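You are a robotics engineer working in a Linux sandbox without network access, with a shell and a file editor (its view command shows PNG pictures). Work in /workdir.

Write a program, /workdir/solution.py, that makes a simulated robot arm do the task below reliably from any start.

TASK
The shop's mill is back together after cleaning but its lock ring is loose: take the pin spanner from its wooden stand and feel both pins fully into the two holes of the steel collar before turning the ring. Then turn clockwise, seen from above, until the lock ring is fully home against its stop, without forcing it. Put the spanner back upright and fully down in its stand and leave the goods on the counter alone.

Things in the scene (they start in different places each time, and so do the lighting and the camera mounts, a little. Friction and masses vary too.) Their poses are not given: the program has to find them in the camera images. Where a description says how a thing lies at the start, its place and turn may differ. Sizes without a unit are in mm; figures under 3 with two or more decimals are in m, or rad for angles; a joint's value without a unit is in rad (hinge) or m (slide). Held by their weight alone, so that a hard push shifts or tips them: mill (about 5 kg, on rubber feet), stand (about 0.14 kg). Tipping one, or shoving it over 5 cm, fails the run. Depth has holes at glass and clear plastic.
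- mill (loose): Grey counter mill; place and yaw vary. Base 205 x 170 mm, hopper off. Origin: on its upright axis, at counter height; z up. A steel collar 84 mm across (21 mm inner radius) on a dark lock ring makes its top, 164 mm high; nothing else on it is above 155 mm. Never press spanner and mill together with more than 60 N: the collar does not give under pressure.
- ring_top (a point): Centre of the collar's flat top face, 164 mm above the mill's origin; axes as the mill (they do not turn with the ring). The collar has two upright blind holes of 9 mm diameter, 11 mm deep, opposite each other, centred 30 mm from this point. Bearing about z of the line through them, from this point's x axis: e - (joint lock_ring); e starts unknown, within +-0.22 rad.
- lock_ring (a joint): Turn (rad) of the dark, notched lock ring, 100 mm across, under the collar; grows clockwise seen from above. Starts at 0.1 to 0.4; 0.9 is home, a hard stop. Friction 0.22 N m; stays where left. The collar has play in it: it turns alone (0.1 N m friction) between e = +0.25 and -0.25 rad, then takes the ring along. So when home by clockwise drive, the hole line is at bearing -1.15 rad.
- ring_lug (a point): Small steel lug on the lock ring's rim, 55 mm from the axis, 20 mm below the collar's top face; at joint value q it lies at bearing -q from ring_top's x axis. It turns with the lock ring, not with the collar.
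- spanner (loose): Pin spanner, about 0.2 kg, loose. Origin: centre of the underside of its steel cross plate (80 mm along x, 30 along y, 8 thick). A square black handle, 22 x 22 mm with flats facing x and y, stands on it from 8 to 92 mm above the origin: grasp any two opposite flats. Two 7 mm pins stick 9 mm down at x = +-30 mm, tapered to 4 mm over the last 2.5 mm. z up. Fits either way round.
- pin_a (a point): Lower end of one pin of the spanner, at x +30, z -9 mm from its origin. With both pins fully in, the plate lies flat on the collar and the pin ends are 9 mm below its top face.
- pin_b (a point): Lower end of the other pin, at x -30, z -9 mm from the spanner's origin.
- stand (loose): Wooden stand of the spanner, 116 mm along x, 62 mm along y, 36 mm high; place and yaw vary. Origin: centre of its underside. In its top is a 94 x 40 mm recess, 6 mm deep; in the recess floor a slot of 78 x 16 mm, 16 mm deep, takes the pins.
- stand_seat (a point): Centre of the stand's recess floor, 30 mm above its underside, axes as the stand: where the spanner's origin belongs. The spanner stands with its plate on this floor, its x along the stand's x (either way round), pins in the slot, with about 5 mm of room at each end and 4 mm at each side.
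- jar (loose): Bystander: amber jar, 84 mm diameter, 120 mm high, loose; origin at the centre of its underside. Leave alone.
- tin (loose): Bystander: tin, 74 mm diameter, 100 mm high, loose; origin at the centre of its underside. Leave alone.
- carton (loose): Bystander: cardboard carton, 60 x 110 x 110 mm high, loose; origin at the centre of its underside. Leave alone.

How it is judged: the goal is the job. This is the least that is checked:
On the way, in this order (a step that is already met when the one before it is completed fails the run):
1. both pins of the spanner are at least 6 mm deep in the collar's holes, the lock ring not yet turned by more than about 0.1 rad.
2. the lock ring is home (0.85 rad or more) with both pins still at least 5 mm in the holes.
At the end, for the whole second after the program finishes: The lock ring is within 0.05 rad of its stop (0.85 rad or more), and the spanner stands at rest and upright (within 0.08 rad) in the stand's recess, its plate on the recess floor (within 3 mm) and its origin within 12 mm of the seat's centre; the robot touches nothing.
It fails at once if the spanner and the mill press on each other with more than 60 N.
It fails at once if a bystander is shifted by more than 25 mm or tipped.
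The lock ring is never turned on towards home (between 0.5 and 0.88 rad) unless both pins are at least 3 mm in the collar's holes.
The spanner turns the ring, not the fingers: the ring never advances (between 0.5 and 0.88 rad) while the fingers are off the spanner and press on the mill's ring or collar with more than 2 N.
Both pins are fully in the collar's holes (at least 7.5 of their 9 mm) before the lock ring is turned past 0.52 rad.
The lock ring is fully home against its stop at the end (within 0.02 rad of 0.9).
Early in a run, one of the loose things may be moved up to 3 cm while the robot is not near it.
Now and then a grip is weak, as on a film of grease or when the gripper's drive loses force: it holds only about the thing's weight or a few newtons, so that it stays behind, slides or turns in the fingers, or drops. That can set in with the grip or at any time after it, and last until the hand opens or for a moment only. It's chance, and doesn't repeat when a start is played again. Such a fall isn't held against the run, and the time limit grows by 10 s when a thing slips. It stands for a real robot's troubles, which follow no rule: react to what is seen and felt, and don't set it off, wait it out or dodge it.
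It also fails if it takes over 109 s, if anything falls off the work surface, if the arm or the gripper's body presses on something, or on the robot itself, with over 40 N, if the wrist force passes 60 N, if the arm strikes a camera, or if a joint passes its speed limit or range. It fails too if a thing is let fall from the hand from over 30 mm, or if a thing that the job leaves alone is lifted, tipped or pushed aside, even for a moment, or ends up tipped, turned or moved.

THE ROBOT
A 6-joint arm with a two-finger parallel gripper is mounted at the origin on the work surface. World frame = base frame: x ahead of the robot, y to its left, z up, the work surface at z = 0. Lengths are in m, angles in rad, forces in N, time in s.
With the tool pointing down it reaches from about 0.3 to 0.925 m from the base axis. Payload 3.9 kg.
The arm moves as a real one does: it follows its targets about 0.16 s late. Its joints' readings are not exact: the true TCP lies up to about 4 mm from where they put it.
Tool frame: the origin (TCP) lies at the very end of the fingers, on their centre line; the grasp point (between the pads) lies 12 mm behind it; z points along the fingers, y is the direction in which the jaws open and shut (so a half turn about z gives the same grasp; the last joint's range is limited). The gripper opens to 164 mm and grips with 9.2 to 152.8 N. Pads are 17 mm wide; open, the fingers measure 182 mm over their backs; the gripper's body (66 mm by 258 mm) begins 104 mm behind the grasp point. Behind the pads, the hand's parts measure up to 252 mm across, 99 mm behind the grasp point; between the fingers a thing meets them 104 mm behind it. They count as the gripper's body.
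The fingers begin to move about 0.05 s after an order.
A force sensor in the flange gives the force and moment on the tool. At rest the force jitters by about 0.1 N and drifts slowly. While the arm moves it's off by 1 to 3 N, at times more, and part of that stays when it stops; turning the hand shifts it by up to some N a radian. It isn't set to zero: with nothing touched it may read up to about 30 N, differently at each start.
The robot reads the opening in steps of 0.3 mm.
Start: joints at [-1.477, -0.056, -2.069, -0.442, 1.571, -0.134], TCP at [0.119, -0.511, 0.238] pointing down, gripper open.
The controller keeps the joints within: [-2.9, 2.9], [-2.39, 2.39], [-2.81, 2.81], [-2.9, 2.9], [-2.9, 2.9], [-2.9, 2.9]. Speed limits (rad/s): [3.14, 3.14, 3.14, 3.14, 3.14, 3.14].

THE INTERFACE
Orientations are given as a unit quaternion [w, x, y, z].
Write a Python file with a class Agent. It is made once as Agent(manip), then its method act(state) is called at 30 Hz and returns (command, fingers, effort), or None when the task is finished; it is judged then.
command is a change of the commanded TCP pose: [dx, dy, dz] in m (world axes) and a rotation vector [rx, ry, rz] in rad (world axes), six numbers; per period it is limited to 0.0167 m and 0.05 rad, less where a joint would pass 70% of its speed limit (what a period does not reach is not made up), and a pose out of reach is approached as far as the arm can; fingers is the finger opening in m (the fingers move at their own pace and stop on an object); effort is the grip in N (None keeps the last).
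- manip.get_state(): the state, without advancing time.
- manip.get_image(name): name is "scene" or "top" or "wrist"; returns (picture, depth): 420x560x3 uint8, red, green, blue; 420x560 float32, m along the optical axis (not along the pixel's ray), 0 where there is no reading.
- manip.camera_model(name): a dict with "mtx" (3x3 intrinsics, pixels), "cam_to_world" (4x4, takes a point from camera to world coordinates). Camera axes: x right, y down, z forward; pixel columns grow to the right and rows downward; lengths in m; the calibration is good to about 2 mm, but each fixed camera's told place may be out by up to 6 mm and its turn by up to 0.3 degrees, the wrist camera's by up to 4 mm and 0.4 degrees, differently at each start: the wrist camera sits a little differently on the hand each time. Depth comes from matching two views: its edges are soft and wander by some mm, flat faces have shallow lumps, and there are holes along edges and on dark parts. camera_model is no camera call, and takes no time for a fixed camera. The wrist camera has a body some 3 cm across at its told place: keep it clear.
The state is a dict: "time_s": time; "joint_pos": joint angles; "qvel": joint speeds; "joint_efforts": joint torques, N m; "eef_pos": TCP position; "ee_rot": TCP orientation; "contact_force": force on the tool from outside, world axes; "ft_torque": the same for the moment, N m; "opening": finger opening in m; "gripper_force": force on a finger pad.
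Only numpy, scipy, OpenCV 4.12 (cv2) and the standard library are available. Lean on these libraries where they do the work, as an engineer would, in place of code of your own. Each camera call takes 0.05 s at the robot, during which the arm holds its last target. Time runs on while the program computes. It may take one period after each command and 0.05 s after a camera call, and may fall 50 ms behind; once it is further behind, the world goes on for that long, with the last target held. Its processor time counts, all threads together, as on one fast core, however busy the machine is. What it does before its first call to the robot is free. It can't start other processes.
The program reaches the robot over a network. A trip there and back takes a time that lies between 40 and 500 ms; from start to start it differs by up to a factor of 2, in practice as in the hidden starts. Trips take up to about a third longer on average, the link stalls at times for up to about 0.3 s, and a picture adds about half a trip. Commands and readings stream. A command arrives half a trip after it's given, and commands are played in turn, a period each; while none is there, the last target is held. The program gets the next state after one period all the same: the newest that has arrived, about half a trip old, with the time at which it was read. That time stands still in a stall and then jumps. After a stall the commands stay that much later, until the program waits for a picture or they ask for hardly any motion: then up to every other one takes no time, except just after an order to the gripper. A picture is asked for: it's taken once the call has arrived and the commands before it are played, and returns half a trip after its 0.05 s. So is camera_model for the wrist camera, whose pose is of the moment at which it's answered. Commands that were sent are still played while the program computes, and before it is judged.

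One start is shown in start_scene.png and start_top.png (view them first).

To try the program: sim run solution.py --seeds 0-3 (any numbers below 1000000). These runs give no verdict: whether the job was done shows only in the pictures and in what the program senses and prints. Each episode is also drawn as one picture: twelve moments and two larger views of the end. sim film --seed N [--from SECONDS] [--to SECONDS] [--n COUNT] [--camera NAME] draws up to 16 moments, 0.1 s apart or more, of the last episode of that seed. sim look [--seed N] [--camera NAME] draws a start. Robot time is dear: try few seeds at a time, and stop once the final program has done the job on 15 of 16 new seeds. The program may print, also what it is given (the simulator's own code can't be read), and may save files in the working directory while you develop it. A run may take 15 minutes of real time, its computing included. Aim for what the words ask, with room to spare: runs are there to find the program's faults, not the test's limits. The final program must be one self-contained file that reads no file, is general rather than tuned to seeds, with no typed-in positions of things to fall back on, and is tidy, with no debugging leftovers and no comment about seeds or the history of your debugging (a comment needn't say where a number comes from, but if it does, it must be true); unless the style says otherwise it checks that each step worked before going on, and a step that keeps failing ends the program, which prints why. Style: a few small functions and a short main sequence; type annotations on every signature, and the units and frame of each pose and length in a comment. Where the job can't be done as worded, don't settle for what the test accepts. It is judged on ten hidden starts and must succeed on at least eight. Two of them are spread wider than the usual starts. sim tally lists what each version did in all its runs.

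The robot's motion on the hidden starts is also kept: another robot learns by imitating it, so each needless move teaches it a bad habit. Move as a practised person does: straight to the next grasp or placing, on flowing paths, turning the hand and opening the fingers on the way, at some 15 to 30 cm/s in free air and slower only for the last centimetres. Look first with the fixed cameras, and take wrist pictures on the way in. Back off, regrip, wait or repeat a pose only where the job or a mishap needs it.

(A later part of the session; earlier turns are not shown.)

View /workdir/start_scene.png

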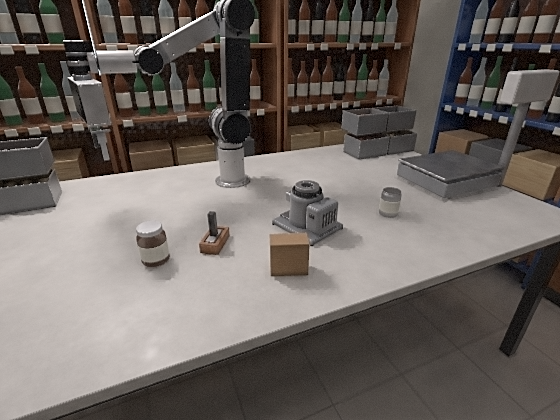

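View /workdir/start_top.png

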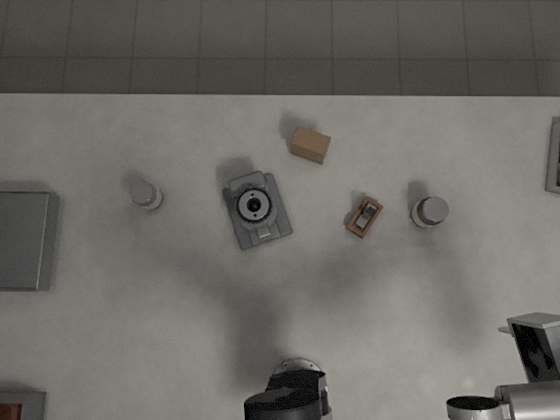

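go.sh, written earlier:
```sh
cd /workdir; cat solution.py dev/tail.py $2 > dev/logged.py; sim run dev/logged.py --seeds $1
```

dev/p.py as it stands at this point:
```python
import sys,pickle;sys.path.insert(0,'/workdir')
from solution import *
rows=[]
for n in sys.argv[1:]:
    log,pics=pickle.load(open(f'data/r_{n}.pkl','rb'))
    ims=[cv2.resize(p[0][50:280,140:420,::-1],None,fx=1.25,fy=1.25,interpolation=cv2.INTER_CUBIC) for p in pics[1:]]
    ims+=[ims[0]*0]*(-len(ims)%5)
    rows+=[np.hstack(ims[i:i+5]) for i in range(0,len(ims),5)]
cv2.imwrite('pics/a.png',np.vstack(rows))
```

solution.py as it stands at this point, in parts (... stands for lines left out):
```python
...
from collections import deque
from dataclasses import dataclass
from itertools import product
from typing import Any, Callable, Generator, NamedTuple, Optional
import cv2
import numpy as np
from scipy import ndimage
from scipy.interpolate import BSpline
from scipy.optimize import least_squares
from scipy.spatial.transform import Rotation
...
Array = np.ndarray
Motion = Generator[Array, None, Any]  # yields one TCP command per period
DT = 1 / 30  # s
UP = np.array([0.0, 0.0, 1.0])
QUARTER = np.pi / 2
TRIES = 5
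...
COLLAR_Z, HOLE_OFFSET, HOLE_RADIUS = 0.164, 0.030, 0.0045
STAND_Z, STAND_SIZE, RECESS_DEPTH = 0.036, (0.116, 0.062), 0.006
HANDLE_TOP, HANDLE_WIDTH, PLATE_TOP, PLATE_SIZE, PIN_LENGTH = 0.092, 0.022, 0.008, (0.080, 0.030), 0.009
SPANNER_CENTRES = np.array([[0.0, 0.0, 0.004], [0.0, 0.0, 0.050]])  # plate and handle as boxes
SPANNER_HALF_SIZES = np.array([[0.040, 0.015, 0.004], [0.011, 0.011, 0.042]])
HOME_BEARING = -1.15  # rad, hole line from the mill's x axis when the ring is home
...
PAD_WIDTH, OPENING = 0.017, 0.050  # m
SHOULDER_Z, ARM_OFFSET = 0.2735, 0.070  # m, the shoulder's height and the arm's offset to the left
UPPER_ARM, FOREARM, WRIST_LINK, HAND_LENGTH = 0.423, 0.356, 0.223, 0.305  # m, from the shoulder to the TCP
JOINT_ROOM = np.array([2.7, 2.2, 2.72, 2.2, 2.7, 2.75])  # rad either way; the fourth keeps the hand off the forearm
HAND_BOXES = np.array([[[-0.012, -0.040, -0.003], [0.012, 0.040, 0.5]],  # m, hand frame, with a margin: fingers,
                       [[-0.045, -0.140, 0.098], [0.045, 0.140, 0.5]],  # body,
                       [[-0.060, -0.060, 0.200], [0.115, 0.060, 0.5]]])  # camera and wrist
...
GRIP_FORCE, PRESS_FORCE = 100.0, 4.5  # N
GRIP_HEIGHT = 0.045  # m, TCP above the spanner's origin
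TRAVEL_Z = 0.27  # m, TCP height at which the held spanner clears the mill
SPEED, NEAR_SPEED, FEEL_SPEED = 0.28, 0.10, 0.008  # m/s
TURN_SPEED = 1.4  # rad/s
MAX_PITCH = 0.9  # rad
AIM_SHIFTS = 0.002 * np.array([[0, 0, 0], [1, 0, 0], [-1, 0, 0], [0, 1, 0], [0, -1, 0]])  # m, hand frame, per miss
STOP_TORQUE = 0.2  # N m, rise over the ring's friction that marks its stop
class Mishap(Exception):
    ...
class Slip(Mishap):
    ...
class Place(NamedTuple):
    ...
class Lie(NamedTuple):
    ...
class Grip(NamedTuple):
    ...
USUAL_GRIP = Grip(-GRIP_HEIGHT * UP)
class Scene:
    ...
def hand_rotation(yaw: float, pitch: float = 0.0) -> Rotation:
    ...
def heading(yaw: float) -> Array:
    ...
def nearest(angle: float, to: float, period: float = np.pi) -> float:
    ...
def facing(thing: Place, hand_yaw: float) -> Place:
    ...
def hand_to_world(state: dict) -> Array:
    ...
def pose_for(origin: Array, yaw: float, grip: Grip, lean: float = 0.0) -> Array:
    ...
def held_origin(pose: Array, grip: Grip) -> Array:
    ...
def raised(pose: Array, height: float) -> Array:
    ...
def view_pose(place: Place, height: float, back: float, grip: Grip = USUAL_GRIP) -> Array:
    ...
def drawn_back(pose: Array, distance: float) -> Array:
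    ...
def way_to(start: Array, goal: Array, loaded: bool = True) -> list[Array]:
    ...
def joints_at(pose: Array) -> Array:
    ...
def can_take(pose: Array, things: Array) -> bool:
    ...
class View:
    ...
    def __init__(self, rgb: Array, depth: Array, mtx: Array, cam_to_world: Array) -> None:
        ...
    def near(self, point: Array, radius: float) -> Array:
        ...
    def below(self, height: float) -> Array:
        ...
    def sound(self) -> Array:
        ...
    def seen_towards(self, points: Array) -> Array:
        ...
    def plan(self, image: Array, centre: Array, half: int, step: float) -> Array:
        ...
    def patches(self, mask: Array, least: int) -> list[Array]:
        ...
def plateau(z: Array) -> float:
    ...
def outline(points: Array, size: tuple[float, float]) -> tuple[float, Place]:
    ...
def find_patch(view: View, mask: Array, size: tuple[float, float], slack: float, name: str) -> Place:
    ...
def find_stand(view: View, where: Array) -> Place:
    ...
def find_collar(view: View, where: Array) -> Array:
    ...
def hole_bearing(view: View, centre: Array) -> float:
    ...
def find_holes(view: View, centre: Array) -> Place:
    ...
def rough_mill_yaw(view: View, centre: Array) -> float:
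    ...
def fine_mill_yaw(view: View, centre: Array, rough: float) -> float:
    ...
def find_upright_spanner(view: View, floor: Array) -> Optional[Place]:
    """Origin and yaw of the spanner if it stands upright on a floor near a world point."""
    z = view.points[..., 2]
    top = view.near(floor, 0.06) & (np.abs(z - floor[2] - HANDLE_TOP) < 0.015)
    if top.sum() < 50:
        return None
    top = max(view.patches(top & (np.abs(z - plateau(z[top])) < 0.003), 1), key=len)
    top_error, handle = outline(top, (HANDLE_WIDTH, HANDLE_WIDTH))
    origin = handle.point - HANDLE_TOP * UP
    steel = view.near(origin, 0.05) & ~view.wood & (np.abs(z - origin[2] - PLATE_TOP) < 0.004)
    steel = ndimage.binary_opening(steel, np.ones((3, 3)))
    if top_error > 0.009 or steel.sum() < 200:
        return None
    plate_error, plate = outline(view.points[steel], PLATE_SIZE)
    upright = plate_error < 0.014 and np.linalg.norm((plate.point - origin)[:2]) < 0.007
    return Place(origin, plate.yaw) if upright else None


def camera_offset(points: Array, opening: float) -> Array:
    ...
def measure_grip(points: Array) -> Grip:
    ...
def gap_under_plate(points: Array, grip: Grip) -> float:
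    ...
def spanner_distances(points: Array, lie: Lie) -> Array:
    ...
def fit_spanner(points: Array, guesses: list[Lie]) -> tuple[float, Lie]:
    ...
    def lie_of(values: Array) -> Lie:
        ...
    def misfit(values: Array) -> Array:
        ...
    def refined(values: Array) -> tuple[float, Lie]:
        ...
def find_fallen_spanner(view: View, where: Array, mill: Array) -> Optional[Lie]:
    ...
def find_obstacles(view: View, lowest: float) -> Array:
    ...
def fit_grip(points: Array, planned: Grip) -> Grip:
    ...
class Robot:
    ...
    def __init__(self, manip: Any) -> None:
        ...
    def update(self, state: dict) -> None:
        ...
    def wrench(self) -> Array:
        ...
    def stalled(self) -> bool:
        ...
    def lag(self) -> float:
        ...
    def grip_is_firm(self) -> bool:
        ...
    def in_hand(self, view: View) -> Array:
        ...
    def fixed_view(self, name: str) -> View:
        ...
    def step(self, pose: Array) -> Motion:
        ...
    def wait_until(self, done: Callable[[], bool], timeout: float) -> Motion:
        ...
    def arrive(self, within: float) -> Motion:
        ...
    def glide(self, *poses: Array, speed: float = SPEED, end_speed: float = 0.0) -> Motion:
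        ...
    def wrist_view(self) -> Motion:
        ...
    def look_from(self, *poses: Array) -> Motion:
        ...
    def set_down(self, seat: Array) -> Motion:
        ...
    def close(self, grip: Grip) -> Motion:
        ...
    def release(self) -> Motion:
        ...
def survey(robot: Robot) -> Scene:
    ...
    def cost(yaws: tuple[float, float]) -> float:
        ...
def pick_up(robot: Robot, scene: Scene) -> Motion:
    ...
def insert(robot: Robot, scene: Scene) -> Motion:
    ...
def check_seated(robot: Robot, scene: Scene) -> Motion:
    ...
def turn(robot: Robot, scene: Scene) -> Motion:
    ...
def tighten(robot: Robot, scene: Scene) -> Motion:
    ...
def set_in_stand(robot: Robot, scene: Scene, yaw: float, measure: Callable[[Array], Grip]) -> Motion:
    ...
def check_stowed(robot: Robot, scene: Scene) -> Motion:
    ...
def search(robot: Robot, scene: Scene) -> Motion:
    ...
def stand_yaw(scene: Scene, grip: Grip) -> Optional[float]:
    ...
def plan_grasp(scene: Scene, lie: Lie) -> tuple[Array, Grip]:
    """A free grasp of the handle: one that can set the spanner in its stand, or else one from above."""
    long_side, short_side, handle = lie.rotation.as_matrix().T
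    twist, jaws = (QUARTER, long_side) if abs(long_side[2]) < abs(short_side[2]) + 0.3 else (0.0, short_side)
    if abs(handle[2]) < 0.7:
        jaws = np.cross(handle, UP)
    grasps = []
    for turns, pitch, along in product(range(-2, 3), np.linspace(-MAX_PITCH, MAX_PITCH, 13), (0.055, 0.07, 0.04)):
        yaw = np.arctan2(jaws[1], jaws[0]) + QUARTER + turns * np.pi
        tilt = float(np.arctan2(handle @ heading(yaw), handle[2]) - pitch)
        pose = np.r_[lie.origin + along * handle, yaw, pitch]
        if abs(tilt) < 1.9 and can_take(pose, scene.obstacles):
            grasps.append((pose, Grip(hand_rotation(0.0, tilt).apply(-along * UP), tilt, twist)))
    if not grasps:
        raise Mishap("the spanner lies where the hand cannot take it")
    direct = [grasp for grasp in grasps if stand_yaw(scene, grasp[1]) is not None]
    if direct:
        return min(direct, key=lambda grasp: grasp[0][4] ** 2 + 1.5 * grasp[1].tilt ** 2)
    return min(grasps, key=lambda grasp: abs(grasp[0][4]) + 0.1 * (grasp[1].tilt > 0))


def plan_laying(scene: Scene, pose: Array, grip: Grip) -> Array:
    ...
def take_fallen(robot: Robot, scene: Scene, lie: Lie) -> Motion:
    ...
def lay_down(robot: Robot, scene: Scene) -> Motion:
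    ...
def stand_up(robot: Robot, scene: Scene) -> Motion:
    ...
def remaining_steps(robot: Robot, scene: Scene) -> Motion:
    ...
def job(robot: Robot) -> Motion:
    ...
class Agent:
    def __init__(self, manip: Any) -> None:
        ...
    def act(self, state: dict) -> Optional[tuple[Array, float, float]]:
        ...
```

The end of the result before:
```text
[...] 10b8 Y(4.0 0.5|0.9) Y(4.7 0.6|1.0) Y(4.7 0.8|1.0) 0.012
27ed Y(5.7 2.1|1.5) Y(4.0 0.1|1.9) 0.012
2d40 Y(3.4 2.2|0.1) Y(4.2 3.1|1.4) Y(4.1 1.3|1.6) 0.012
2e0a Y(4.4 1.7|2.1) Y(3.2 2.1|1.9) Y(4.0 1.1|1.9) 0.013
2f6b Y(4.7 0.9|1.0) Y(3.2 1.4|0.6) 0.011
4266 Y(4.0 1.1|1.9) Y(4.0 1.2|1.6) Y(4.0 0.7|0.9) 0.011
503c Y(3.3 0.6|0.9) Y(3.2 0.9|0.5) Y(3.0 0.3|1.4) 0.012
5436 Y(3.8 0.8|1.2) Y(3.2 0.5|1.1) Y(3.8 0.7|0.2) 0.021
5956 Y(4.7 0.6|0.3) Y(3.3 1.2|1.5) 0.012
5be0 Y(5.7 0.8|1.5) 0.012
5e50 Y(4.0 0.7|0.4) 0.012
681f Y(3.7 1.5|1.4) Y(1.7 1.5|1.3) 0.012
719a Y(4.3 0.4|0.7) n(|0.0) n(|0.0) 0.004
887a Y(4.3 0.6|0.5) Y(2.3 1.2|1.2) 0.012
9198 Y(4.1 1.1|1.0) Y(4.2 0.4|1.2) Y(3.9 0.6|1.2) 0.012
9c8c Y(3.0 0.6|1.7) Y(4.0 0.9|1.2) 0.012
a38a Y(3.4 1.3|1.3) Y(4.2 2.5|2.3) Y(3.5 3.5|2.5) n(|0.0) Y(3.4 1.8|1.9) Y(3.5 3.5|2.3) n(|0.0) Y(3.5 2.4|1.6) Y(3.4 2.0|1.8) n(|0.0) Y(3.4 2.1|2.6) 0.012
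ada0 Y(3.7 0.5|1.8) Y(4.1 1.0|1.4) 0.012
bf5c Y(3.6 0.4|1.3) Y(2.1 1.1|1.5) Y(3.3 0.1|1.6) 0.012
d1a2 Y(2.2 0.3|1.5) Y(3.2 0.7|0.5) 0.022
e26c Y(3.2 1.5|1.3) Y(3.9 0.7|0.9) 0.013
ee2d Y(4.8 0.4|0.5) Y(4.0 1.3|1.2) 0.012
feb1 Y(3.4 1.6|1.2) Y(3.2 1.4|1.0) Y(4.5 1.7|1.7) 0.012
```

```bash
cd /workdir; sed -i 's/top_error > 0.009/top_error > 0.011/' solution.py
rmdir data/lock*; sed -i "s/^MODES = .*/MODES = [('back', 1, 'open')]/" dev/drop2.py; bash dev/go.sh 15 dev/drop2.py
sed -i "s/^MODES = .*/MODES = [('back', 40, 'open')]/" dev/drop2.py; bash dev/go.sh 18 dev/drop2.py
rmdir data/lock*; sed -i "s/^MODES = .*/MODES = [('go', 44, 'open'), ('back', 52, 'open'), ('back', 20, 'open')]/" dev/drop2.py; bash dev/go.sh 21-23 dev/drop2.py
```

```text
seed 15: ran (28.99 s, 0.37 s of it while the program computed)
  peaks (forces smoothed over 0.04 s; joint_speed as a share of its limit): {'wrist_N': 15.63, 'joint_speed': 0.5}
  printed:
      gap_under_plate 0.30 mm, grip [ -1.0406   0.     -44.2388] 0.00
      turn felt True target beyond home 0.077 mill yaw -0.41 [0.4652 0.1527 0.1637]
    FAULT ('back', 1, 'open') [ 0.4662  0.1527  0.2086 -0.0127  0.    ]
    At 16.8 s: the spanner slipped out of the fingers
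      upright [0.7865 0.2759 0.0685]
      upright [ 0.0875 -1.2653 -0.1539]
    Done: the ring is home and the spanner is back in its stand
    LOG r_c00f
seed 15 drawn, picture: /workdir/pics/film_42_15.png
1 run
seed 18: ran (34.24 s, 1.97 s of it while the program computed)
  peaks (forces smoothed over 0.04 s; joint_speed as a share of its limit): {'wrist_N': 14.33, 'joint_speed': 0.27}
  printed:
      gap_under_plate -0.09 mm, grip [ -0.1646   0.     -44.8055] 0.00
      turn felt True target beyond home 0.065 mill yaw -0.38 [ 0.4875 -0.1191  0.1637]
    FAULT ('back', 40, 'open') [ 0.5521  0.1163  0.239  -1.9565  0.    ]
    At 17.7 s: the spanner slipped out of the fingers
      upright None
      upright None
    At 19.1 s: the spanner lies where the hand cannot take it
      upright None
      upright None
      upright None
      upright None
    At 23.4 s: the spanner lies where the hand cannot take it
      upright None
      upright None
      upright None
      upright None
    At 27.5 s: the spanner lies where the hand cannot take it
      upright None
      upright None
      upright None
      upright None
    At 31.7 s: the spanner lies where the hand cannot take it
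    Stopped: 5 tries failed
    LOG r_3b40
seed 18 drawn, picture: /workdir/pics/film_43_18.png
1 run
seed 21: ran (20.71 s, 1.24 s of it while the program computed)
  peaks (forces smoothed over 0.04 s; joint_speed as a share of its limit): {'wrist_N': 4.11, 'joint_speed': 0.28}
  printed:
    FAULT ('go', 44, 'open') [ 0.4972 -0.0002  0.2827  0.9779  0.    ]
    At 7.5 s: the spanner slipped out of the fingers
    At 8.3 s: the spanner lies where the hand cannot take it
      upright None
      upright None
    At 15.6 s: the spanner is nowhere to be seen
      upright None
      upright None
    At 17.5 s: the spanner lies where the hand cannot take it
      upright None
      upright None
    At 18.6 s: the spanner lies where the hand cannot take it
    Stopped: 5 tries failed
    WEAK 4 [(5.4, 21), (7.2, 4), (7.4, 0)] (7.4, 0)
    LOG r_7b9d
seed 22: ran (50.02 s, 1.2 s of it while the program computed)
  peaks (forces smoothed over 0.04 s; joint_speed as a share of its limit): {'wrist_N': 17.19, 'joint_speed': 0.53}
  printed:
    At 6.7 s: the spanner slipped out of the fingers
      gap_under_plate -0.05 mm, grip [ -0.0813   0.     -43.9845] 0.00
      turn felt True target beyond home 0.062 mill yaw 0.14 [ 0.5888 -0.1066  0.1604]
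    FAULT ('back', 20, 'open') [ 0.5565 -0.0625  0.2748 -2.2619  0.    ]
    At 19.7 s: the spanner slipped out of the fingers
      upright None
      upright None
      upright None
      upright None
      plan_grasp (array([ 0.4395,  0.0991,  0.0468, -0.698 , -0.    ]), -1.64, 1.5707963267948966)
      plan_laying [ 0.3879  0.2753  0.015  -0.698   0.0665]
      upright None
      upright None
      plan_grasp (array([ 0.3869,  0.2749,  0.0122, -0.6979, -0.9   ]), -0.71, 1.5707963267948966)
      upright [ 2.7407 -4.5091 -0.2601]
    Done: the ring is home and the spanner is back in its stand
    WEAK 20 [(6.1, 42), (6.2, 21), (6.2, 19)] (26.7, 25)
    LOG r_ca54
seed 23: ran (51.85 s, 1.25 s of it while the program computed)
  peaks (forces smoothed over 0.04 s; joint_speed as a share of its limit): {'wrist_N': 17.79, 'joint_speed': 0.51}
  printed:
      gap_under_plate 0.11 mm, grip [ -1.3744   0.     -44.5581] 0.00
      turn felt True target beyond home 0.076 mill yaw -0.35 [0.5145 0.1107 0.1638]
    FAULT ('back', 52, 'open') [ 0.5972 -0.1513  0.2173  1.1972  0.    ]
    At 19.0 s: the spanner is not to be seen in the hand
    At 19.1 s: the spanner slipped out of the fingers
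      upright None
      upright None
      plan_grasp (array([ 0.5626, -0.2527,  0.0124,  1.2492, -0.    ]), -1.62, 1.5707963267948966)
      plan_laying [ 0.5674 -0.2278  0.015  -1.8924  0.0448]
      upright None
      upright None
      plan_grasp (array([ 0.5663, -0.2266,  0.0123, -1.9035, -0.9   ]), -0.72, 1.5707963267948966)
      upright [ 1.5356 -2.4889  0.3297]
    Done: the ring is home and the spanner is back in its stand
    LOG r_a992
seed 21 drawn, picture: /workdir/pics/film_46_21.png
seed 22 drawn, picture: /workdir/pics/film_46_22.png
seed 23 drawn, picture: /workdir/pics/film_46_23.png
3 run
```

```bash
cd /workdir; cat > dev/t7.py <<'E'
import sys,pickle,time;sys.path.insert(0,'/workdir')
from solution import *
np.set_printoptions(precision=3,suppress=True,linewidth=200)
o=[]
for n,mill in(('3b40',[.4875,-.119,.164]),('7b9d',None)):
    log,pics=pickle.load(open(f'data/r_{n}.pkl','rb'))
    class F: fixed_view=lambda s,n:View(*pics[0][:4])
    sc=survey(F())
    i=[k for k,p in enumerate(pics) if abs(p[2][0,0]-323)<3][0]
    V=[View(*p[:4]) for p in pics[i-2:i+1]];view=V[0]
    lie=find_fallen_spanner(view,view.below(.27)&view.near(pics[i][4]['eef_pos'],.3),sc.collar.point);print(lie.origin,lie.rotation.as_matrix().T,sc.collar)
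    lie=Lie(lie.origin-view.counter_z*UP,lie.rotation)
    near=find_obstacles(view,.01);far=np.r_[find_obstacles(V[1],.02),find_obstacles(V[2],.05)];far=far[np.linalg.norm(far,axis=1)<1]
    P=np.r_[near[spanner_distances(near,lie).min(axis=1)>.012],far[spanner_distances(far,lie).min(axis=1)>.03]]
    h=lie.rotation.apply(UP)
    for al in(.025,.04,.055,.07,.085):
      for pitch in(-.45,-.15,0,.15,.45):
        pose=np.r_[lie.origin+al*h,np.arctan2(-h[1],-h[0]),pitch];q=hand_rotation(*pose[3:]).inv().apply(P-pose[:3])[:,None]
        print(((q>HAND_BOXES[:,0])&(q<HAND_BOXES[:,1])).all(2).sum(0),end=' ')
      print()
    o.append(pics[i-2][0][:280,:,::-1])
cv2.imwrite('pics/a.png',cv2.resize(np.hstack(o),None,fx=1.5,fy=1.5))
E
python3 dev/t7.py
```

View /workdir/pics/a.png

```text
[0.609 0.062 0.014] [[ 0.104  0.995  0.006]
 [ 0.046 -0.011  0.999]
 [ 0.993 -0.104 -0.047]] Place(point=array([ 0.488, -0.148,  0.158]), yaw=np.float64(-2.5132741228718345))
[243 918   0] [273 905   0] [131  57   0] [23  1  0] [8 0 0] 
[131 538   0] [238 735   0] [276 163   0] [152  35   0] [33  0  0] 
[ 40 209   0] [185 472   0] [198 360   0] [223 378   0] [69 76  0] 
[24  8  0] [129 228   0] [181 646   0] [197 819   0] [107 496   0] 
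[9 0 0] [56 78  0] [126 818   0] [ 185 1205    0] [172 934   0] 
[0.359 0.097 0.038] [[ 0.302 -0.125 -0.945]
 [-0.528 -0.847 -0.057]
 [-0.794  0.516 -0.322]] Place(point=array([0.49 , 0.127, 0.168]), yaw=np.float64(0.8726646259971647))
[0 0 0] [0 0 0] [0 0 0] [0 0 0] [  0 559   0] 
[0 0 0] [0 0 0] [0 0 0] [0 0 0] [  0 258  51] 
[0 0 0] [0 0 0] [0 0 0] [0 0 0] [  0  66 171] 
[0 0 0] [0 0 0] [0 0 0] [0 0 0] [  0   0 262] 
[0 0 0] [0 0 0] [0 0 0] [0 0 0] [  0   0 236]
```

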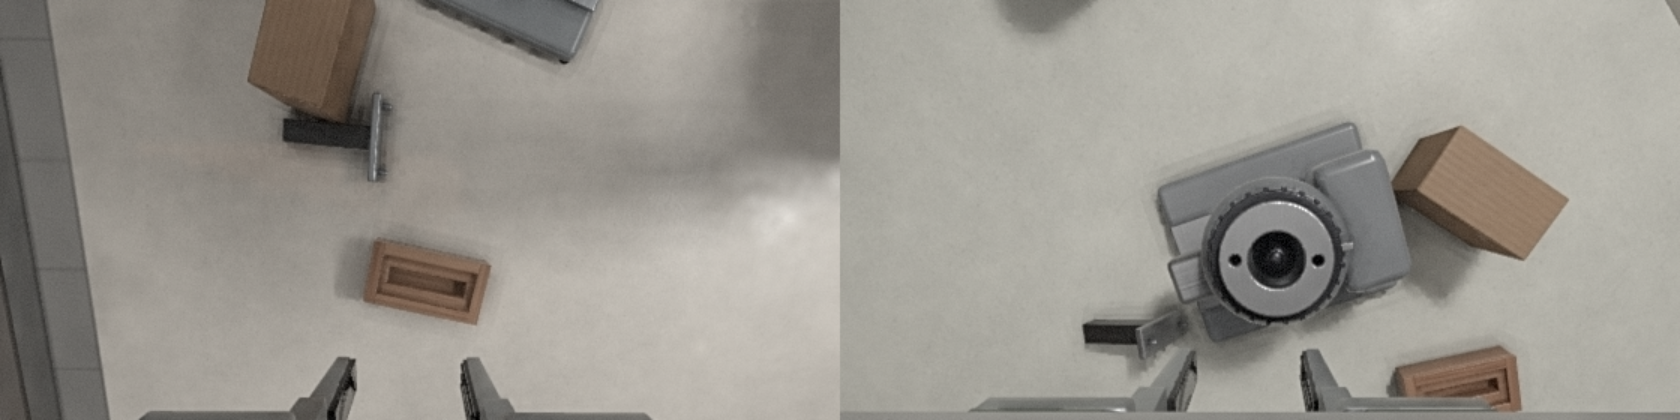

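```bash
cd /workdir; python3 - <<'E'
s=open('solution.py').read()
def rep(a,b,n=1):
    global s
    assert s.count(a)==n,(a,s.count(a))
    s=s.replace(a,b)
rep('''    grasps = []
    for turns, pitch, along in product(range(-2, 3), np.linspace(-MAX_PITCH, MAX_PITCH, 13), (0.055, 0.07, 0.04)):
''','''    grasps, heights = [], (0.055, 0.07, 0.04, 0.028)  # m, of the TCP on the handle
    for turns, pitch, along in product(range(-2, 3), np.linspace(-MAX_PITCH, MAX_PITCH, 13), heights):
''')
rep("abs(tilt) < 1.9 and","abs(tilt) < QUARTER + MAX_PITCH and")
open('solution.py','w').write(s)
E
cat >> dev/t7.py <<'E'
sc.obstacles=P;g=plan_grasp(sc,lie);print(g,plan_laying(sc,*g))
E
python3 dev/t7.py | tail -2; awk 'length>120{print FILENAME": "FNR}' solution.py; wc -l solution.py; sed -n '1,180p;395,800p' solution.py
```

```text
[0 0 0] [0 0 0] [0 0 0] [0 0 0] [  0   0 236] 
(array([ 0.337,  0.111,  0.031, -0.577,  0.15 ]), Grip(origin=array([0.025, 0.   , 0.013]), tilt=-2.0489956193360723, twist=0.0)) [ 0.327  0.295  0.04  -0.577  0.478]
871 solution.py
"""Tighten the mill's lock ring with the pin spanner, then put the spanner back in its stand.

Units are m, rad, N and s. Points are in the world frame unless a comment says otherwise.
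The hand frame lies at the TCP: x towards the wrist camera, y along the jaws, z up the fingers.
A pose is [x, y, z, yaw, pitch]: the TCP in the world (m), and the hand frame's turn (rad),
first about the world's z, then about its own y.
"""
from collections import deque
from dataclasses import dataclass
from itertools import product
from typing import Any, Callable, Generator, NamedTuple, Optional

import cv2
import numpy as np
from scipy import ndimage
from scipy.interpolate import BSpline
from scipy.optimize import least_squares
from scipy.spatial.transform import Rotation

cv2.setNumThreads(1)

Array = np.ndarray
Motion = Generator[Array, None, Any]  # yields one TCP command per period

DT = 1 / 30  # s
UP = np.array([0.0, 0.0, 1.0])
QUARTER = np.pi / 2
TRIES = 5

# The things (m): heights above the counter, and lengths in each thing's own frame.
COLLAR_Z, HOLE_OFFSET, HOLE_RADIUS = 0.164, 0.030, 0.0045
STAND_Z, STAND_SIZE, RECESS_DEPTH = 0.036, (0.116, 0.062), 0.006
HANDLE_TOP, HANDLE_WIDTH, PLATE_TOP, PLATE_SIZE, PIN_LENGTH = 0.092, 0.022, 0.008, (0.080, 0.030), 0.009
SPANNER_CENTRES = np.array([[0.0, 0.0, 0.004], [0.0, 0.0, 0.050]])  # plate and handle as boxes
SPANNER_HALF_SIZES = np.array([[0.040, 0.015, 0.004], [0.011, 0.011, 0.042]])
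HOME_BEARING = -1.15  # rad, hole line from the mill's x axis when the ring is home

# The robot.
PAD_WIDTH, OPENING = 0.017, 0.050  # m
SHOULDER_Z, ARM_OFFSET = 0.2735, 0.070  # m, the shoulder's height and the arm's offset to the left
UPPER_ARM, FOREARM, WRIST_LINK, HAND_LENGTH = 0.423, 0.356, 0.223, 0.305  # m, from the shoulder to the TCP
JOINT_ROOM = np.array([2.7, 2.2, 2.72, 2.2, 2.7, 2.75])  # rad either way; the fourth keeps the hand off the forearm
HAND_BOXES = np.array([[[-0.012, -0.040, -0.003], [0.012, 0.040, 0.5]],  # m, hand frame, with a margin: fingers,
                       [[-0.045, -0.140, 0.098], [0.045, 0.140, 0.5]],  # body,
                       [[-0.060, -0.060, 0.200], [0.115, 0.060, 0.5]]])  # camera and wrist

# Its motion.
GRIP_FORCE, PRESS_FORCE = 100.0, 4.5  # N
GRIP_HEIGHT = 0.045  # m, TCP above the spanner's origin
TRAVEL_Z = 0.27  # m, TCP height at which the held spanner clears the mill
SPEED, NEAR_SPEED, FEEL_SPEED = 0.28, 0.10, 0.008  # m/s
TURN_SPEED = 1.4  # rad/s
MAX_PITCH = 0.9  # rad
AIM_SHIFTS = 0.002 * np.array([[0, 0, 0], [1, 0, 0], [-1, 0, 0], [0, 1, 0], [0, -1, 0]])  # m, hand frame, per miss
STOP_TORQUE = 0.2  # N m, rise over the ring's friction that marks its stop


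class Mishap(Exception):
    """A step did not work."""


class Slip(Mishap):
    """The spanner has left the fingers."""


class Place(NamedTuple):
    point: Array  # m, world
    yaw: float  # rad, world


class Lie(NamedTuple):
    """Full pose of the spanner in some frame."""
    origin: Array  # m
    rotation: Rotation


class Grip(NamedTuple):
    origin: Array  # m, the spanner's origin in the hand frame
    tilt: float = 0.0  # rad, the handle's turn about the hand's y
    twist: float = QUARTER  # rad, the plate's long side from the hand's x


USUAL_GRIP = Grip(-GRIP_HEIGHT * UP)


@dataclass
class Scene:
    """What is known so far. The yaw of a place is the hand's yaw when it holds the spanner there."""
    seat: Place  # the stand's recess floor
    collar: Place  # the collar's top
    mill_yaw: float  # rad, world
    spanner: Place  # where the spanner last stood
    misses: int = 0  # how often the pins have missed the holes
    ring_home: bool = False
    stowed: bool = False  # whether the spanner has been set in the stand
    fallen_near: Optional[Array] = None  # m, world: where to seek the spanner if it has fallen
    obstacles: Optional[Array] = None  # m, world, N x 3: the things around a fallen spanner


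# ---------------------------------------------------------------- geometry

def hand_rotation(yaw: float, pitch: float = 0.0) -> Rotation:
    return Rotation.from_euler("ZY", [yaw, pitch])


def heading(yaw: float) -> Array:
    return np.array([np.cos(yaw), np.sin(yaw), 0.0])


def nearest(angle: float, to: float, period: float = np.pi) -> float:
    """The equivalent of an angle that lies closest to another angle."""
    return float(to + (angle - to + period / 2) % period - period / 2)


def facing(thing: Place, hand_yaw: float) -> Place:
    """A thing's place with the hand's yaw, close to a given one, that puts the jaws along the thing."""
    return Place(thing.point, nearest(thing.yaw + QUARTER, hand_yaw))


def hand_to_world(state: dict) -> Array:
    """4x4 transform of the hand frame as the robot reads it."""
    frame = np.eye(4)
    frame[:3, :3] = Rotation.from_quat(np.roll(state["ee_rot"], -1)).as_matrix() * [1, -1, -1]
    frame[:3, 3] = state["eef_pos"]
    return frame


def pose_for(origin: Array, yaw: float, grip: Grip, lean: float = 0.0) -> Array:
    """Pose that holds the spanner's origin at a world point, the handle leaning about the jaws' axis."""
    pitch = lean - grip.tilt
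    return np.r_[origin - hand_rotation(yaw, pitch).apply(grip.origin), yaw, pitch]


def held_origin(pose: Array, grip: Grip) -> Array:
    return pose[:3] + hand_rotation(*pose[3:]).apply(grip.origin)


def raised(pose: Array, height: float) -> Array:
    return pose + [0.0, 0.0, height, 0.0, 0.0]


def view_pose(place: Place, height: float, back: float, grip: Grip = USUAL_GRIP) -> Array:
    """Pose with the spanner's origin a height above a place, set back so that the camera sees the place."""
    return pose_for(place.point + height * UP - back * heading(place.yaw), place.yaw, grip)


def drawn_back(pose: Array, distance: float) -> Array:
    """A pose moved back along the fingers."""
    return pose + np.r_[hand_rotation(*pose[3:]).apply(distance * UP), 0.0, 0.0]


def way_to(start: Array, goal: Array, loaded: bool = True) -> list[Array]:
    """Poses to round on the way to a goal: straight up, then hand down over the things and round the base."""
    if np.linalg.norm(goal[:2] - start[:2]) < 0.08 and np.abs(goal[3:] - start[3:]).max() < 0.5:
        return [raised(start, max(0.0, goal[2] - start[2])), goal]
    height = max(TRAVEL_Z, goal[2])
    lift = max(0.075, height - start[2])
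    up = [raised(start, lift / 2), np.r_[start[:2], start[2] + lift, start[3], 0.0]]
    middle = np.r_[(start[:2] + goal[:2]) / 2, height, (start[3] + goal[3]) / 2, 0.0]
    middle[:2] *= max(1.0, 0.42 / np.linalg.norm(middle[:2]))
    over = [np.r_[goal[:2], height, goal[3], 0.0]] if abs(goal[4]) > 0.2 else []
    return (up if loaded or start[2] < COLLAR_Z + 0.05 else []) + [middle, *over, goal]


def joints_at(pose: Array) -> Array:
    """Joint angles (rad) for a pose, elbow up; the last is not wrapped."""
    x, y, z = drawn_back(pose, HAND_LENGTH)[:3]
    out = np.sqrt(max(x ** 2 + y ** 2 - ARM_OFFSET ** 2, 0.0))
    base = np.arctan2(y, x) - np.arctan2(ARM_OFFSET, out)
    droop, swing, spin = hand_rotation(pose[3] - base, pose[4]).as_euler("YXZ")
    out, up = out - WRIST_LINK * np.cos(droop), z - SHOULDER_Z + WRIST_LINK * np.sin(droop)
    cosine = (out ** 2 + up ** 2 - UPPER_ARM ** 2 - FOREARM ** 2) / (2 * UPPER_ARM * FOREARM)
    bend = np.arccos(max(cosine, -1.0)) if cosine < 0.9 else np.pi  # beyond reach counts as beyond the range
    shoulder = np.arctan2(out, up) - np.arctan2(FOREARM * np.sin(bend), UPPER_ARM + FOREARM * np.cos(bend))
    return np.array([base, shoulder, -bend, QUARTER + droop - shoulder - bend, QUARTER + swing,
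                     nearest(-spin, base - pose[3], 2 * np.pi)])


def can_take(pose: Array, things: Array) -> bool:
    """Whether the arm reaches a pose and the way in to it, with the hand clear of some world points."""

    def refined(values: Array) -> tuple[float, Lie]:
        for reach in (0.004, 0.0015):
            values = least_squares(misfit, values, loss="arctan", f_scale=reach, x_scale=[0.01] * 3 + [0.2] * 3,
                                   max_nfev=10).x
        distances = misfit(values)
        return np.sum(np.abs(distances) < 0.002) / max(np.sum(distances < 0.01), 50), lie_of(values)

    starts = sorted((np.r_[guess.origin, guess.rotation.as_rotvec()] for guess in guesses),
                    key=lambda values: np.abs(misfit(values)).clip(max=0.006).sum())
    return max((refined(values) for values in starts[:3]), key=lambda fit: fit[0])


def find_fallen_spanner(view: View, where: Array, mill: Array) -> Optional[Lie]:
    """World pose of the spanner however it lies, sought within a mask from the dark patches of its handle."""
    solid, sound = where & ~view.wood & (view.height > 0.006), view.sound()
    skeleton = np.r_[np.linspace([-0.036, 0, 0.004], [0.036, 0, 0.004], 8), np.linspace(0.015 * UP, 0.088 * UP, 8)]
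    fits = []
    for patch in view.patches(solid & view.dark, 100):
        centre = patch.mean(axis=0)
        spread, axes = np.linalg.eigh(np.cov(patch.T))
        if not 0.01 < np.sqrt(spread[2]) < 0.05 or np.sqrt(spread[1]) > 0.018:
            continue
        guesses = []
        for sign, roll, along in product((1, -1), np.arange(8) * np.pi / 8, (0.035, 0.045, 0.055, 0.065)):
            rotation = Rotation.align_vectors([sign * axes[:, 2]], [UP])[0] * hand_rotation(roll)
            guesses.append(Lie(centre - 0.008 * UP - rotation.apply(along * UP), rotation))
        score, lie = fit_spanner(view.points[solid & sound & view.near(centre, 0.085)], guesses)
        seen = view.seen_towards(lie.origin + lie.rotation.apply(skeleton))
        score *= np.mean(spanner_distances(seen, lie).min(axis=1) < 0.004)
        if score > (0.72 if np.linalg.norm((centre - mill)[:2]) < 0.16 else 0.6):  # the mill has look-alike edges
            fits.append((score, lie))
    return max(fits, key=lambda fit: fit[0], default=(0.0, None))[1]


def find_obstacles(view: View, lowest: float) -> Array:
    """World points, N x 3, of the things on the counter that stand higher than a given height."""
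    return view.points[view.sound() & view.below(0.2) & (view.height > lowest)][::3] - view.counter_z * UP


def fit_grip(points: Array, planned: Grip) -> Grip:
    """How a spanner taken at a slant sits between the jaws, from the points of a wrist view (m, hand frame)."""
    x, y, z = points.T
    fingers = (np.abs(x) < 0.016) & (np.abs(y) > 0.009) & (z > -0.008)
    guesses = []
    for tilt, slide in product(planned.tilt + np.array([-0.2, 0.0, 0.2]), (-0.01, 0.0, 0.01)):
        rotation = Rotation.from_euler("YZ", [tilt, planned.twist])
        guesses.append(Lie(rotation.apply((slide - np.linalg.norm(planned.origin)) * UP), rotation))
    score, lie = fit_spanner(points[(np.abs(points) < [0.1, 0.045, 0.1]).all(axis=1) & ~fingers], guesses)
    if score < 0.5:
        raise Mishap("the spanner is not to be seen in the hand")
    x, _, z = lie.rotation.apply(UP)
    return Grip(lie.origin * [1, 0, 1], float(np.arctan2(x, z)), planned.twist)


# ---------------------------------------------------------------- moving

class Robot:
    """Streams commands to the arm and keeps its target pose."""

    def __init__(self, manip: Any) -> None:
        self.manip = manip
        self.state = manip.get_state()
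        self.recent = deque([self.state] * 4, maxlen=4)
        joints = self.state["joint_pos"]
        self.pose = np.r_[self.state["eef_pos"], joints[0] - joints[5], 0.0]
        self.rotation = hand_rotation(*self.pose[3:])  # the hand's turn as commanded so far
        self.fingers = OPENING
        self.grip: Optional[Grip] = None  # how the spanner is held, if it is
        camera = manip.camera_model("wrist")
        self.mtx = camera["mtx"]
        self.cam_to_hand = np.linalg.inv(hand_to_world(self.state)) @ camera["cam_to_world"]
        view = View(*manip.get_image("wrist"), self.mtx, camera["cam_to_world"])
        self.cam_to_hand[:3, 3] -= camera_offset(self.in_hand(view), self.state["opening"])

    def update(self, state: dict) -> None:
        self.state = state
        self.recent.append(state)

    def wrench(self) -> Array:
        """Smoothed force (N, world) and moment about the vertical (N m), not zeroed."""
        return np.mean([np.r_[s["contact_force"], s["ft_torque"][2]] for s in self.recent], axis=0)

    def stalled(self) -> bool:
        """Whether the link has stopped bringing new readings."""
        return self.recent[-1]["time_s"] == self.recent[-3]["time_s"]

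    def lag(self) -> float:
        """Distance (m) from the TCP's reading to its target."""
        return float(np.linalg.norm(self.state["eef_pos"] - self.pose[:3]))

    def grip_is_firm(self) -> bool:
        """Whether the pads press with full force, on the handle's flats rather than prised open by its edges."""
        gap = self.state["opening"] - HANDLE_WIDTH
        return self.state["gripper_force"] > 0.9 * GRIP_FORCE and -0.003 < gap < 0.0007

    def in_hand(self, view: View) -> Array:
        """The points of a wrist view, N x 3, in the hand frame."""
        frame = view.cam_to_world @ np.linalg.inv(self.cam_to_hand)
        return (view.points.reshape(-1, 3) - frame[:3, 3]) @ frame[:3, :3]

    def fixed_view(self, name: str) -> View:
        camera = self.manip.camera_model(name)
        return View(*self.manip.get_image(name), camera["mtx"], camera["cam_to_world"])

    def step(self, pose: Array) -> Motion:
        """Spend one period moving the target to a pose."""
        turn = (hand_rotation(*pose[3:]) * self.rotation.inv()).as_rotvec()
        turn *= 0.05 / max(0.05, np.linalg.norm(turn))
        command = np.r_[pose[:3] - self.pose[:3], turn]
        self.pose, self.rotation = pose.copy(), Rotation.from_rotvec(turn) * self.rotation
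        yield command
        if self.grip and self.state["opening"] < HANDLE_WIDTH - 0.005:
            self.grip = None
            raise Slip("the spanner slipped out of the fingers")

    def wait_until(self, done: Callable[[], bool], timeout: float) -> Motion:
        for _ in range(round(timeout / DT)):
            yield from self.step(self.pose)
            if done():
                return True
        return False

    def arrive(self, within: float) -> Motion:
        """Wait until the TCP is within a distance of its target."""
        if not (yield from self.wait_until(lambda: self.lag() < within, 1.5)):
            self.pose[:3] = self.state["eef_pos"]
            self.rotation = Rotation.from_matrix(hand_to_world(self.state)[:3, :3])
            raise Mishap("the arm did not reach its target")

    def glide(self, *poses: Array, speed: float = SPEED, end_speed: float = 0.0) -> Motion:
        """Follow one smooth curve to the last pose, rounding the poses before it."""
        control = np.array([self.pose, *poses])
        degree = min(2, len(poses))
        knots = np.r_[[0] * degree, np.linspace(0, 1, len(control) - degree + 1), [1] * degree]
        path = BSpline(knots, control, degree)(np.linspace(0, 1, 300))
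        steps = np.diff(path, axis=0)
        turns = np.linalg.norm(steps[:, 3:] * [1, 2], axis=1) * speed / TURN_SPEED
        along = np.r_[0, np.cumsum(np.maximum(np.linalg.norm(steps[:, :3], axis=1), turns) + 1e-9)]
        done, pace, acceleration = 0.0, 0.0, 0.6  # m, m/s, m/s^2
        while done < along[-1]:
            braking = np.sqrt(end_speed ** 2 + acceleration * (along[-1] - done))
            pace = min(speed, pace + acceleration * DT, braking)
            done += pace * DT
            yield from self.step(np.array([np.interp(done, along, axis) for axis in path.T]))

    def wrist_view(self) -> Motion:
        """Take a wrist picture as soon as the arm has come to rest."""
        yield from self.arrive(0.004)
        rgb, depth = self.manip.get_image("wrist")
        self.update(self.manip.get_state())
        return View(rgb, depth, self.mtx, hand_to_world(self.state) @ self.cam_to_hand)

    def look_from(self, *poses: Array) -> Motion:
        """Glide to a pose in free air, take a wrist picture and match the target to the arm's reading."""
        yield from self.glide(*poses)
        view = yield from self.wrist_view()
        if np.abs(self.state["qvel"]).max() < 0.02:
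            self.pose[:3] = self.state["eef_pos"]
        return view

    def set_down(self, seat: Array) -> Motion:
        """Feel down to a seat pose, giving way sideways, until the spanner bears lightly on something."""
        start, zero = self.pose[2], self.wrench()
        for period in range(round(6.0 / DT)):
            if period < 20 and self.state["eef_pos"][2] > start:
                zero = self.wrench()
            force = (self.wrench() - zero)[:3]
            if force[2] > PRESS_FORCE or self.pose[2] < seat[2] - 0.005:
                break
            sink = FEEL_SPEED if self.pose[2] > seat[2] + 0.0005 else FEEL_SPEED / 3
            aside = 0.0005 * (force[:2] - force[:2].clip(-1.5, 1.5))  # m/s
            yield from self.step(self.pose + np.r_[aside, -sink, 0.0, 0.0] * DT * (not self.stalled()))
        yield from self.step(raised(self.pose, max(0.0, self.state["eef_pos"][2] - 0.0005 - self.pose[2])))

    def close(self, grip: Grip) -> Motion:
        """Close the fingers on the handle, and once more if the hold is not firm."""
        yield from self.arrive(0.010)
        for _ in range(2):
            self.fingers = 0.0
            if (yield from self.wait_until(self.grip_is_firm, 1.2)):
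                self.grip = grip
                return
            yield from self.release()
        raise Mishap("the fingers get no firm hold on the handle")

    def release(self) -> Motion:
        self.grip, self.fingers = None, OPENING
        if not (yield from self.wait_until(lambda: self.state["opening"] > HANDLE_WIDTH + 0.006, 1.5)):
            raise Mishap("the fingers did not open")


# ---------------------------------------------------------------- the steps of the job

def survey(robot: Robot) -> Scene:
    """Find the stand and the mill from above, and choose which way round to hold the spanner."""
    view = robot.fixed_view("top")
    reach = view.near(np.zeros(3), 0.9) & ~view.near(np.zeros(3), 0.2)
    stand, centre = find_stand(view, reach), find_collar(view, reach)
    mill_yaw = rough_mill_yaw(view, centre)
    holes_yaw = mill_yaw + np.clip(nearest(hole_bearing(view, centre) - mill_yaw, -0.25), -0.7, 0.2)

    def cost(yaws: tuple[float, float]) -> float:
        """Of the hand's yaws at stand and mill: stay in the wrist's range, turn little, let the camera lead."""
        at_stand, at_mill = yaws
        at_home = at_mill + mill_yaw + HOME_BEARING - holes_yaw
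        stops = [(stand.point, at_stand), (centre, at_mill), (centre, at_home)]
        wrist = max(abs(joints_at(np.r_[point, yaw, 0.0])[5]) for point, yaw in stops)
        turning = abs(at_mill - at_stand) + abs(at_home - at_stand)
        return 100 * max(0.0, wrist - JOINT_ROOM[5]) + 0.2 * turning - heading(at_mill) @ (centre - stand.point)

    sides = np.array([-QUARTER, QUARTER])
    at_stand, at_mill = min(product(stand.yaw + sides, holes_yaw + sides), key=cost)
    seat = Place(stand.point, at_stand)
    return Scene(seat, Place(centre, at_mill), mill_yaw, spanner=seat)


def pick_up(robot: Robot, scene: Scene) -> Motion:
    """Look at the standing spanner from above and take it by the handle, unless it is held already."""
    if robot.grip:
        return
    robot.fingers = OPENING
    view = yield from robot.look_from(*way_to(robot.pose, view_pose(scene.spanner, 0.105, 0.01), loaded=False))
    spanner = find_upright_spanner(view, scene.spanner.point)
    if spanner is None:
        scene.fallen_near = scene.spanner.point
        raise Mishap("the spanner does not stand where it was")
    scene.spanner, scene.stowed = facing(spanner, scene.spanner.yaw), False
    grasp = pose_for(*scene.spanner, USUAL_GRIP)
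    yield from robot.glide(raised(grasp, 0.08), raised(grasp, 0.05), grasp)
    yield from robot.close(USUAL_GRIP)


def insert(robot: Robot, scene: Scene) -> Motion:
    """Carry the spanner to the mill and feel its pins into the holes."""
    view = yield from robot.look_from(*way_to(robot.pose, view_pose(scene.collar, 0.07, 0.045)))
    robot.grip = measure_grip(robot.in_hand(view))
    scene.collar = Place(find_collar(view, view.near(scene.collar.point, 0.11)), scene.collar.yaw)
    scene.collar = facing(find_holes(view, scene.collar.point), scene.collar.yaw)
    scene.mill_yaw = fine_mill_yaw(view, scene.collar.point, scene.mill_yaw)
    seat = pose_for(*scene.collar, robot.grip)
    seat[:3] += hand_rotation(seat[3]).apply(AIM_SHIFTS[scene.misses])
    yield from robot.glide(raised(seat, 0.035), raised(seat, PIN_LENGTH + 0.002), end_speed=FEEL_SPEED)
    yield from robot.set_down(seat)


def check_seated(robot: Robot, scene: Scene) -> Motion:
    """See that the plate lies on the collar, and how the spanner now sits in the hand."""
    points = robot.in_hand((yield from robot.wrist_view()))
    robot.grip = measure_grip(points)
    if gap_under_plate(points, robot.grip) > 0.0012:
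        scene.misses += 1
        raise Mishap("the pins are not fully in the holes")
    scene.spanner = scene.collar


def turn(robot: Robot, scene: Scene) -> Motion:
    """Turn clockwise, slowing before the stop; returns whether the stop was felt with a firm grip."""
    grip, zero = robot.grip, robot.wrench()
    axis = held_origin(robot.pose, grip)
    yaw, rate, friction = robot.pose[3], 0.0, 0.35  # rad, rad/s, N m
    home = nearest(scene.mill_yaw + HOME_BEARING + QUARTER, yaw - 0.6)
    while robot.grip_is_firm():
        load = robot.wrench() - zero
        if yaw > home:
            friction = min(load[3], 0.6)
        if load[3] > friction + STOP_TORQUE:
            break
        if yaw < home - 0.2:
            raise Mishap("the ring's stop was not felt")
        rate = min(rate + 2.0 * DT, np.clip(3.0 * (yaw - home + 0.02), 0.05, 0.7))
        yaw -= rate * DT * (not robot.stalled())
        axis[:2] += 0.0005 * DT * (load[:2] - load[:2].clip(-3, 3))
        scene.spanner = scene.collar = Place(scene.collar.point, yaw)
        yield from robot.step(pose_for(axis, yaw, grip))
    felt = robot.grip_is_firm() and yaw < home + 0.05
    yield from robot.glide(pose_for(axis, yaw + 0.055, grip))  # takes the load off the pins
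    return felt


def tighten(robot: Robot, scene: Scene) -> Motion:
    """Turn the ring home with the pins fully in, taking a fresh hold if the grip gives."""
    for _ in range(TRIES):
        yield from check_seated(robot, scene)
        slid = robot.grip.tilt or np.linalg.norm(robot.grip.origin - USUAL_GRIP.origin) > 0.01
        if not slid and robot.grip_is_firm() and (yield from turn(robot, scene)):
            scene.ring_home = True
            return
        print("Taking a fresh hold on the spanner")
        grasp = pose_for(held_origin(robot.pose, robot.grip), robot.pose[3], USUAL_GRIP)
        yield from robot.release()
        yield from robot.glide(grasp)
        yield from robot.close(USUAL_GRIP)
    raise Mishap("the ring does not go home")


def set_in_stand(robot: Robot, scene: Scene, yaw: float, measure: Callable[[Array], Grip]) -> Motion:
    """Carry the spanner to the stand with the hand at about a given yaw, feel it down and let go."""
    look = view_pose(Place(scene.seat.point, yaw), 0.135, 0.025, robot.grip)
    view = yield from robot.look_from(*way_to(robot.pose, look))
    robot.grip = measure(robot.in_hand(view))
    stand = find_stand(view, view.near(scene.seat.point, 0.13))
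    scene.seat = facing(stand, scene.seat.yaw)
    seat = pose_for(stand.point, nearest(stand.yaw + robot.grip.twist, yaw), robot.grip)
    yield from robot.glide(raised(seat, 0.06), raised(seat, 0.03), raised(seat, RECESS_DEPTH + 0.002),
                           end_speed=FEEL_SPEED)
    yield from robot.set_down(seat)
    if robot.state["eef_pos"][2] > seat[2] + 0.6 * RECESS_DEPTH:
        raise Mishap("the spanner did not go down into the recess")
    scene.spanner, scene.stowed, scene.fallen_near = scene.seat, True, None
    yield from robot.release()


def check_stowed(robot: Robot, scene: Scene) -> Motion:
    """Take the hand up and away, and see that the spanner stands fully down in the recess."""
    view = yield from robot.look_from(*way_to(robot.pose, view_pose(scene.seat, 0.09, 0.0), loaded=False))
    stand = find_stand(view, view.near(scene.seat.point, 0.13))
    spanner = find_upright_spanner(view, stand.point)
    if not spanner or (np.abs(spanner.point - stand.point) > [0.008, 0.008, 0.0025]).any():
        scene.stowed = False
        raise Mishap("the spanner is not upright and fully down in its stand")


# ---------------------------------------------------------------- a spanner that has fallen

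def search(robot: Robot, scene: Scene) -> Motion:
    """Look around for the spanner and note what is in the way; returns its world pose, unless it stands ready."""
    robot.fingers = OPENING
    for point, yaw in (Place(scene.fallen_near, robot.pose[3]), scene.seat, scene.collar):
        look = view_pose(Place(point * [1, 1, 0], yaw), 0.25, 0.0)
        view = yield from robot.look_from(*way_to(robot.pose, look, loaded=False))
        for place in (scene.seat, scene.collar):
            if find_upright_spanner(view, place.point):
                scene.spanner, scene.stowed, scene.fallen_near = place, place is scene.seat, None
                return None
        if lie := find_fallen_spanner(view, view.below(look[2] - 0.025) & view.near(point, 0.3), scene.collar.point):
            break
    else:
        raise Mishap("the spanner is nowhere to be seen")
    lie = Lie(lie.origin - view.counter_z * UP, lie.rotation)
    near = find_obstacles(view, 0.01)
    far = np.r_[find_obstacles(robot.fixed_view("top"), 0.02), find_obstacles(robot.fixed_view("scene"), 0.05)]
    far = far[np.linalg.norm(far, axis=1) < 1.0]
    scene.obstacles = np.r_[near[spanner_distances(near, lie).min(axis=1) > 0.012],
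                            far[spanner_distances(far, lie).min(axis=1) > 0.03]]
    scene.fallen_near = lie.origin
    return lie


def stand_yaw(scene: Scene, grip: Grip) -> Optional[float]:
    """A yaw of the hand at which a grip can set the spanner in its stand, if there is one."""
    if not -MAX_PITCH <= grip.tilt <= 0.3:  # tilted the other way, the plate is hidden from the camera
        return None
    yaws = scene.seat.yaw + QUARTER - grip.twist + np.pi * np.array([0, -1, 1])
    tall = scene.obstacles[scene.obstacles[:, 2] > 0.05]
    return next((yaw for yaw in yaws if can_take(pose_for(scene.seat.point, yaw, grip), tall)), None)


def plan_grasp(scene: Scene, lie: Lie) -> tuple[Array, Grip]:
    """A free grasp of the handle: one that can set the spanner in its stand, or else one from above."""
    long_side, short_side, handle = lie.rotation.as_matrix().T
    twist, jaws = (QUARTER, long_side) if abs(long_side[2]) < abs(short_side[2]) + 0.3 else (0.0, short_side)
    if abs(handle[2]) < 0.7:
        jaws = np.cross(handle, UP)
    grasps, heights = [], (0.055, 0.07, 0.04, 0.028)  # m, of the TCP on the handle
    for turns, pitch, along in product(range(-2, 3), np.linspace(-MAX_PITCH, MAX_PITCH, 13), heights):
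        yaw = np.arctan2(jaws[1], jaws[0]) + QUARTER + turns * np.pi
        tilt = float(np.arctan2(handle @ heading(yaw), handle[2]) - pitch)
        pose = np.r_[lie.origin + along * handle, yaw, pitch]
        if abs(tilt) < QUARTER + MAX_PITCH and can_take(pose, scene.obstacles):
            grasps.append((pose, Grip(hand_rotation(0.0, tilt).apply(-along * UP), tilt, twist)))
    if not grasps:
        raise Mishap("the spanner lies where the hand cannot take it")
    direct = [grasp for grasp in grasps if stand_yaw(scene, grasp[1]) is not None]
    if direct:
        return min(direct, key=lambda grasp: grasp[0][4] ** 2 + 1.5 * grasp[1].tilt ** 2)
    return min(grasps, key=lambda grasp: abs(grasp[0][4]) + 0.1 * (grasp[1].tilt > 0))


def plan_laying(scene: Scene, pose: Array, grip: Grip) -> Array:
    """Pose that lays the spanner on the nearest free spot of the counter with room for a slanted grasp."""
    lean = np.copysign(QUARTER, grip.tilt)
    height = PLATE_SIZE[1 if grip.twist else 0] / 2  # m, of the origin when it lies
    spots = [np.array([x, y, height]) for x, y in product(np.arange(0.35, 0.7, 0.04), np.arange(-0.4, 0.41, 0.04))]
    for spot in sorted(spots, key=lambda spot: np.linalg.norm(spot - pose[:3])):
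        if np.linalg.norm((scene.obstacles - spot)[:, :2], axis=1).min() < 0.07:
            continue
        for yaw in pose[3] + np.array([0, 1, -1, 2, -2, 3, -3, 4, -4]) * np.pi / 4:
            laying = pose_for(spot, yaw, grip, lean)
            regrasp = np.r_[laying[:3], nearest(yaw + np.pi * (lean > 0), 0.0, 2 * np.pi), -MAX_PITCH]
            if all(can_take(stop + [0, 0, 0, error, 0], scene.obstacles)
                   for stop, error in product((laying, regrasp), (-0.15, 0.15))):
                return laying
    raise Mishap("there is no free spot to turn the spanner round")


def take_fallen(robot: Robot, scene: Scene, lie: Lie) -> Motion:
    grasp, grip = plan_grasp(scene, lie)
    back = drawn_back(grasp, 0.06)
    yield from robot.glide(*way_to(robot.pose, raised(back, 0.1), loaded=False), back, drawn_back(grasp, 0.03))
    yield from robot.glide(grasp, speed=NEAR_SPEED)
    yield from robot.close(grip)


def lay_down(robot: Robot, scene: Scene) -> Motion:
    laying = plan_laying(scene, robot.pose, robot.grip)
```

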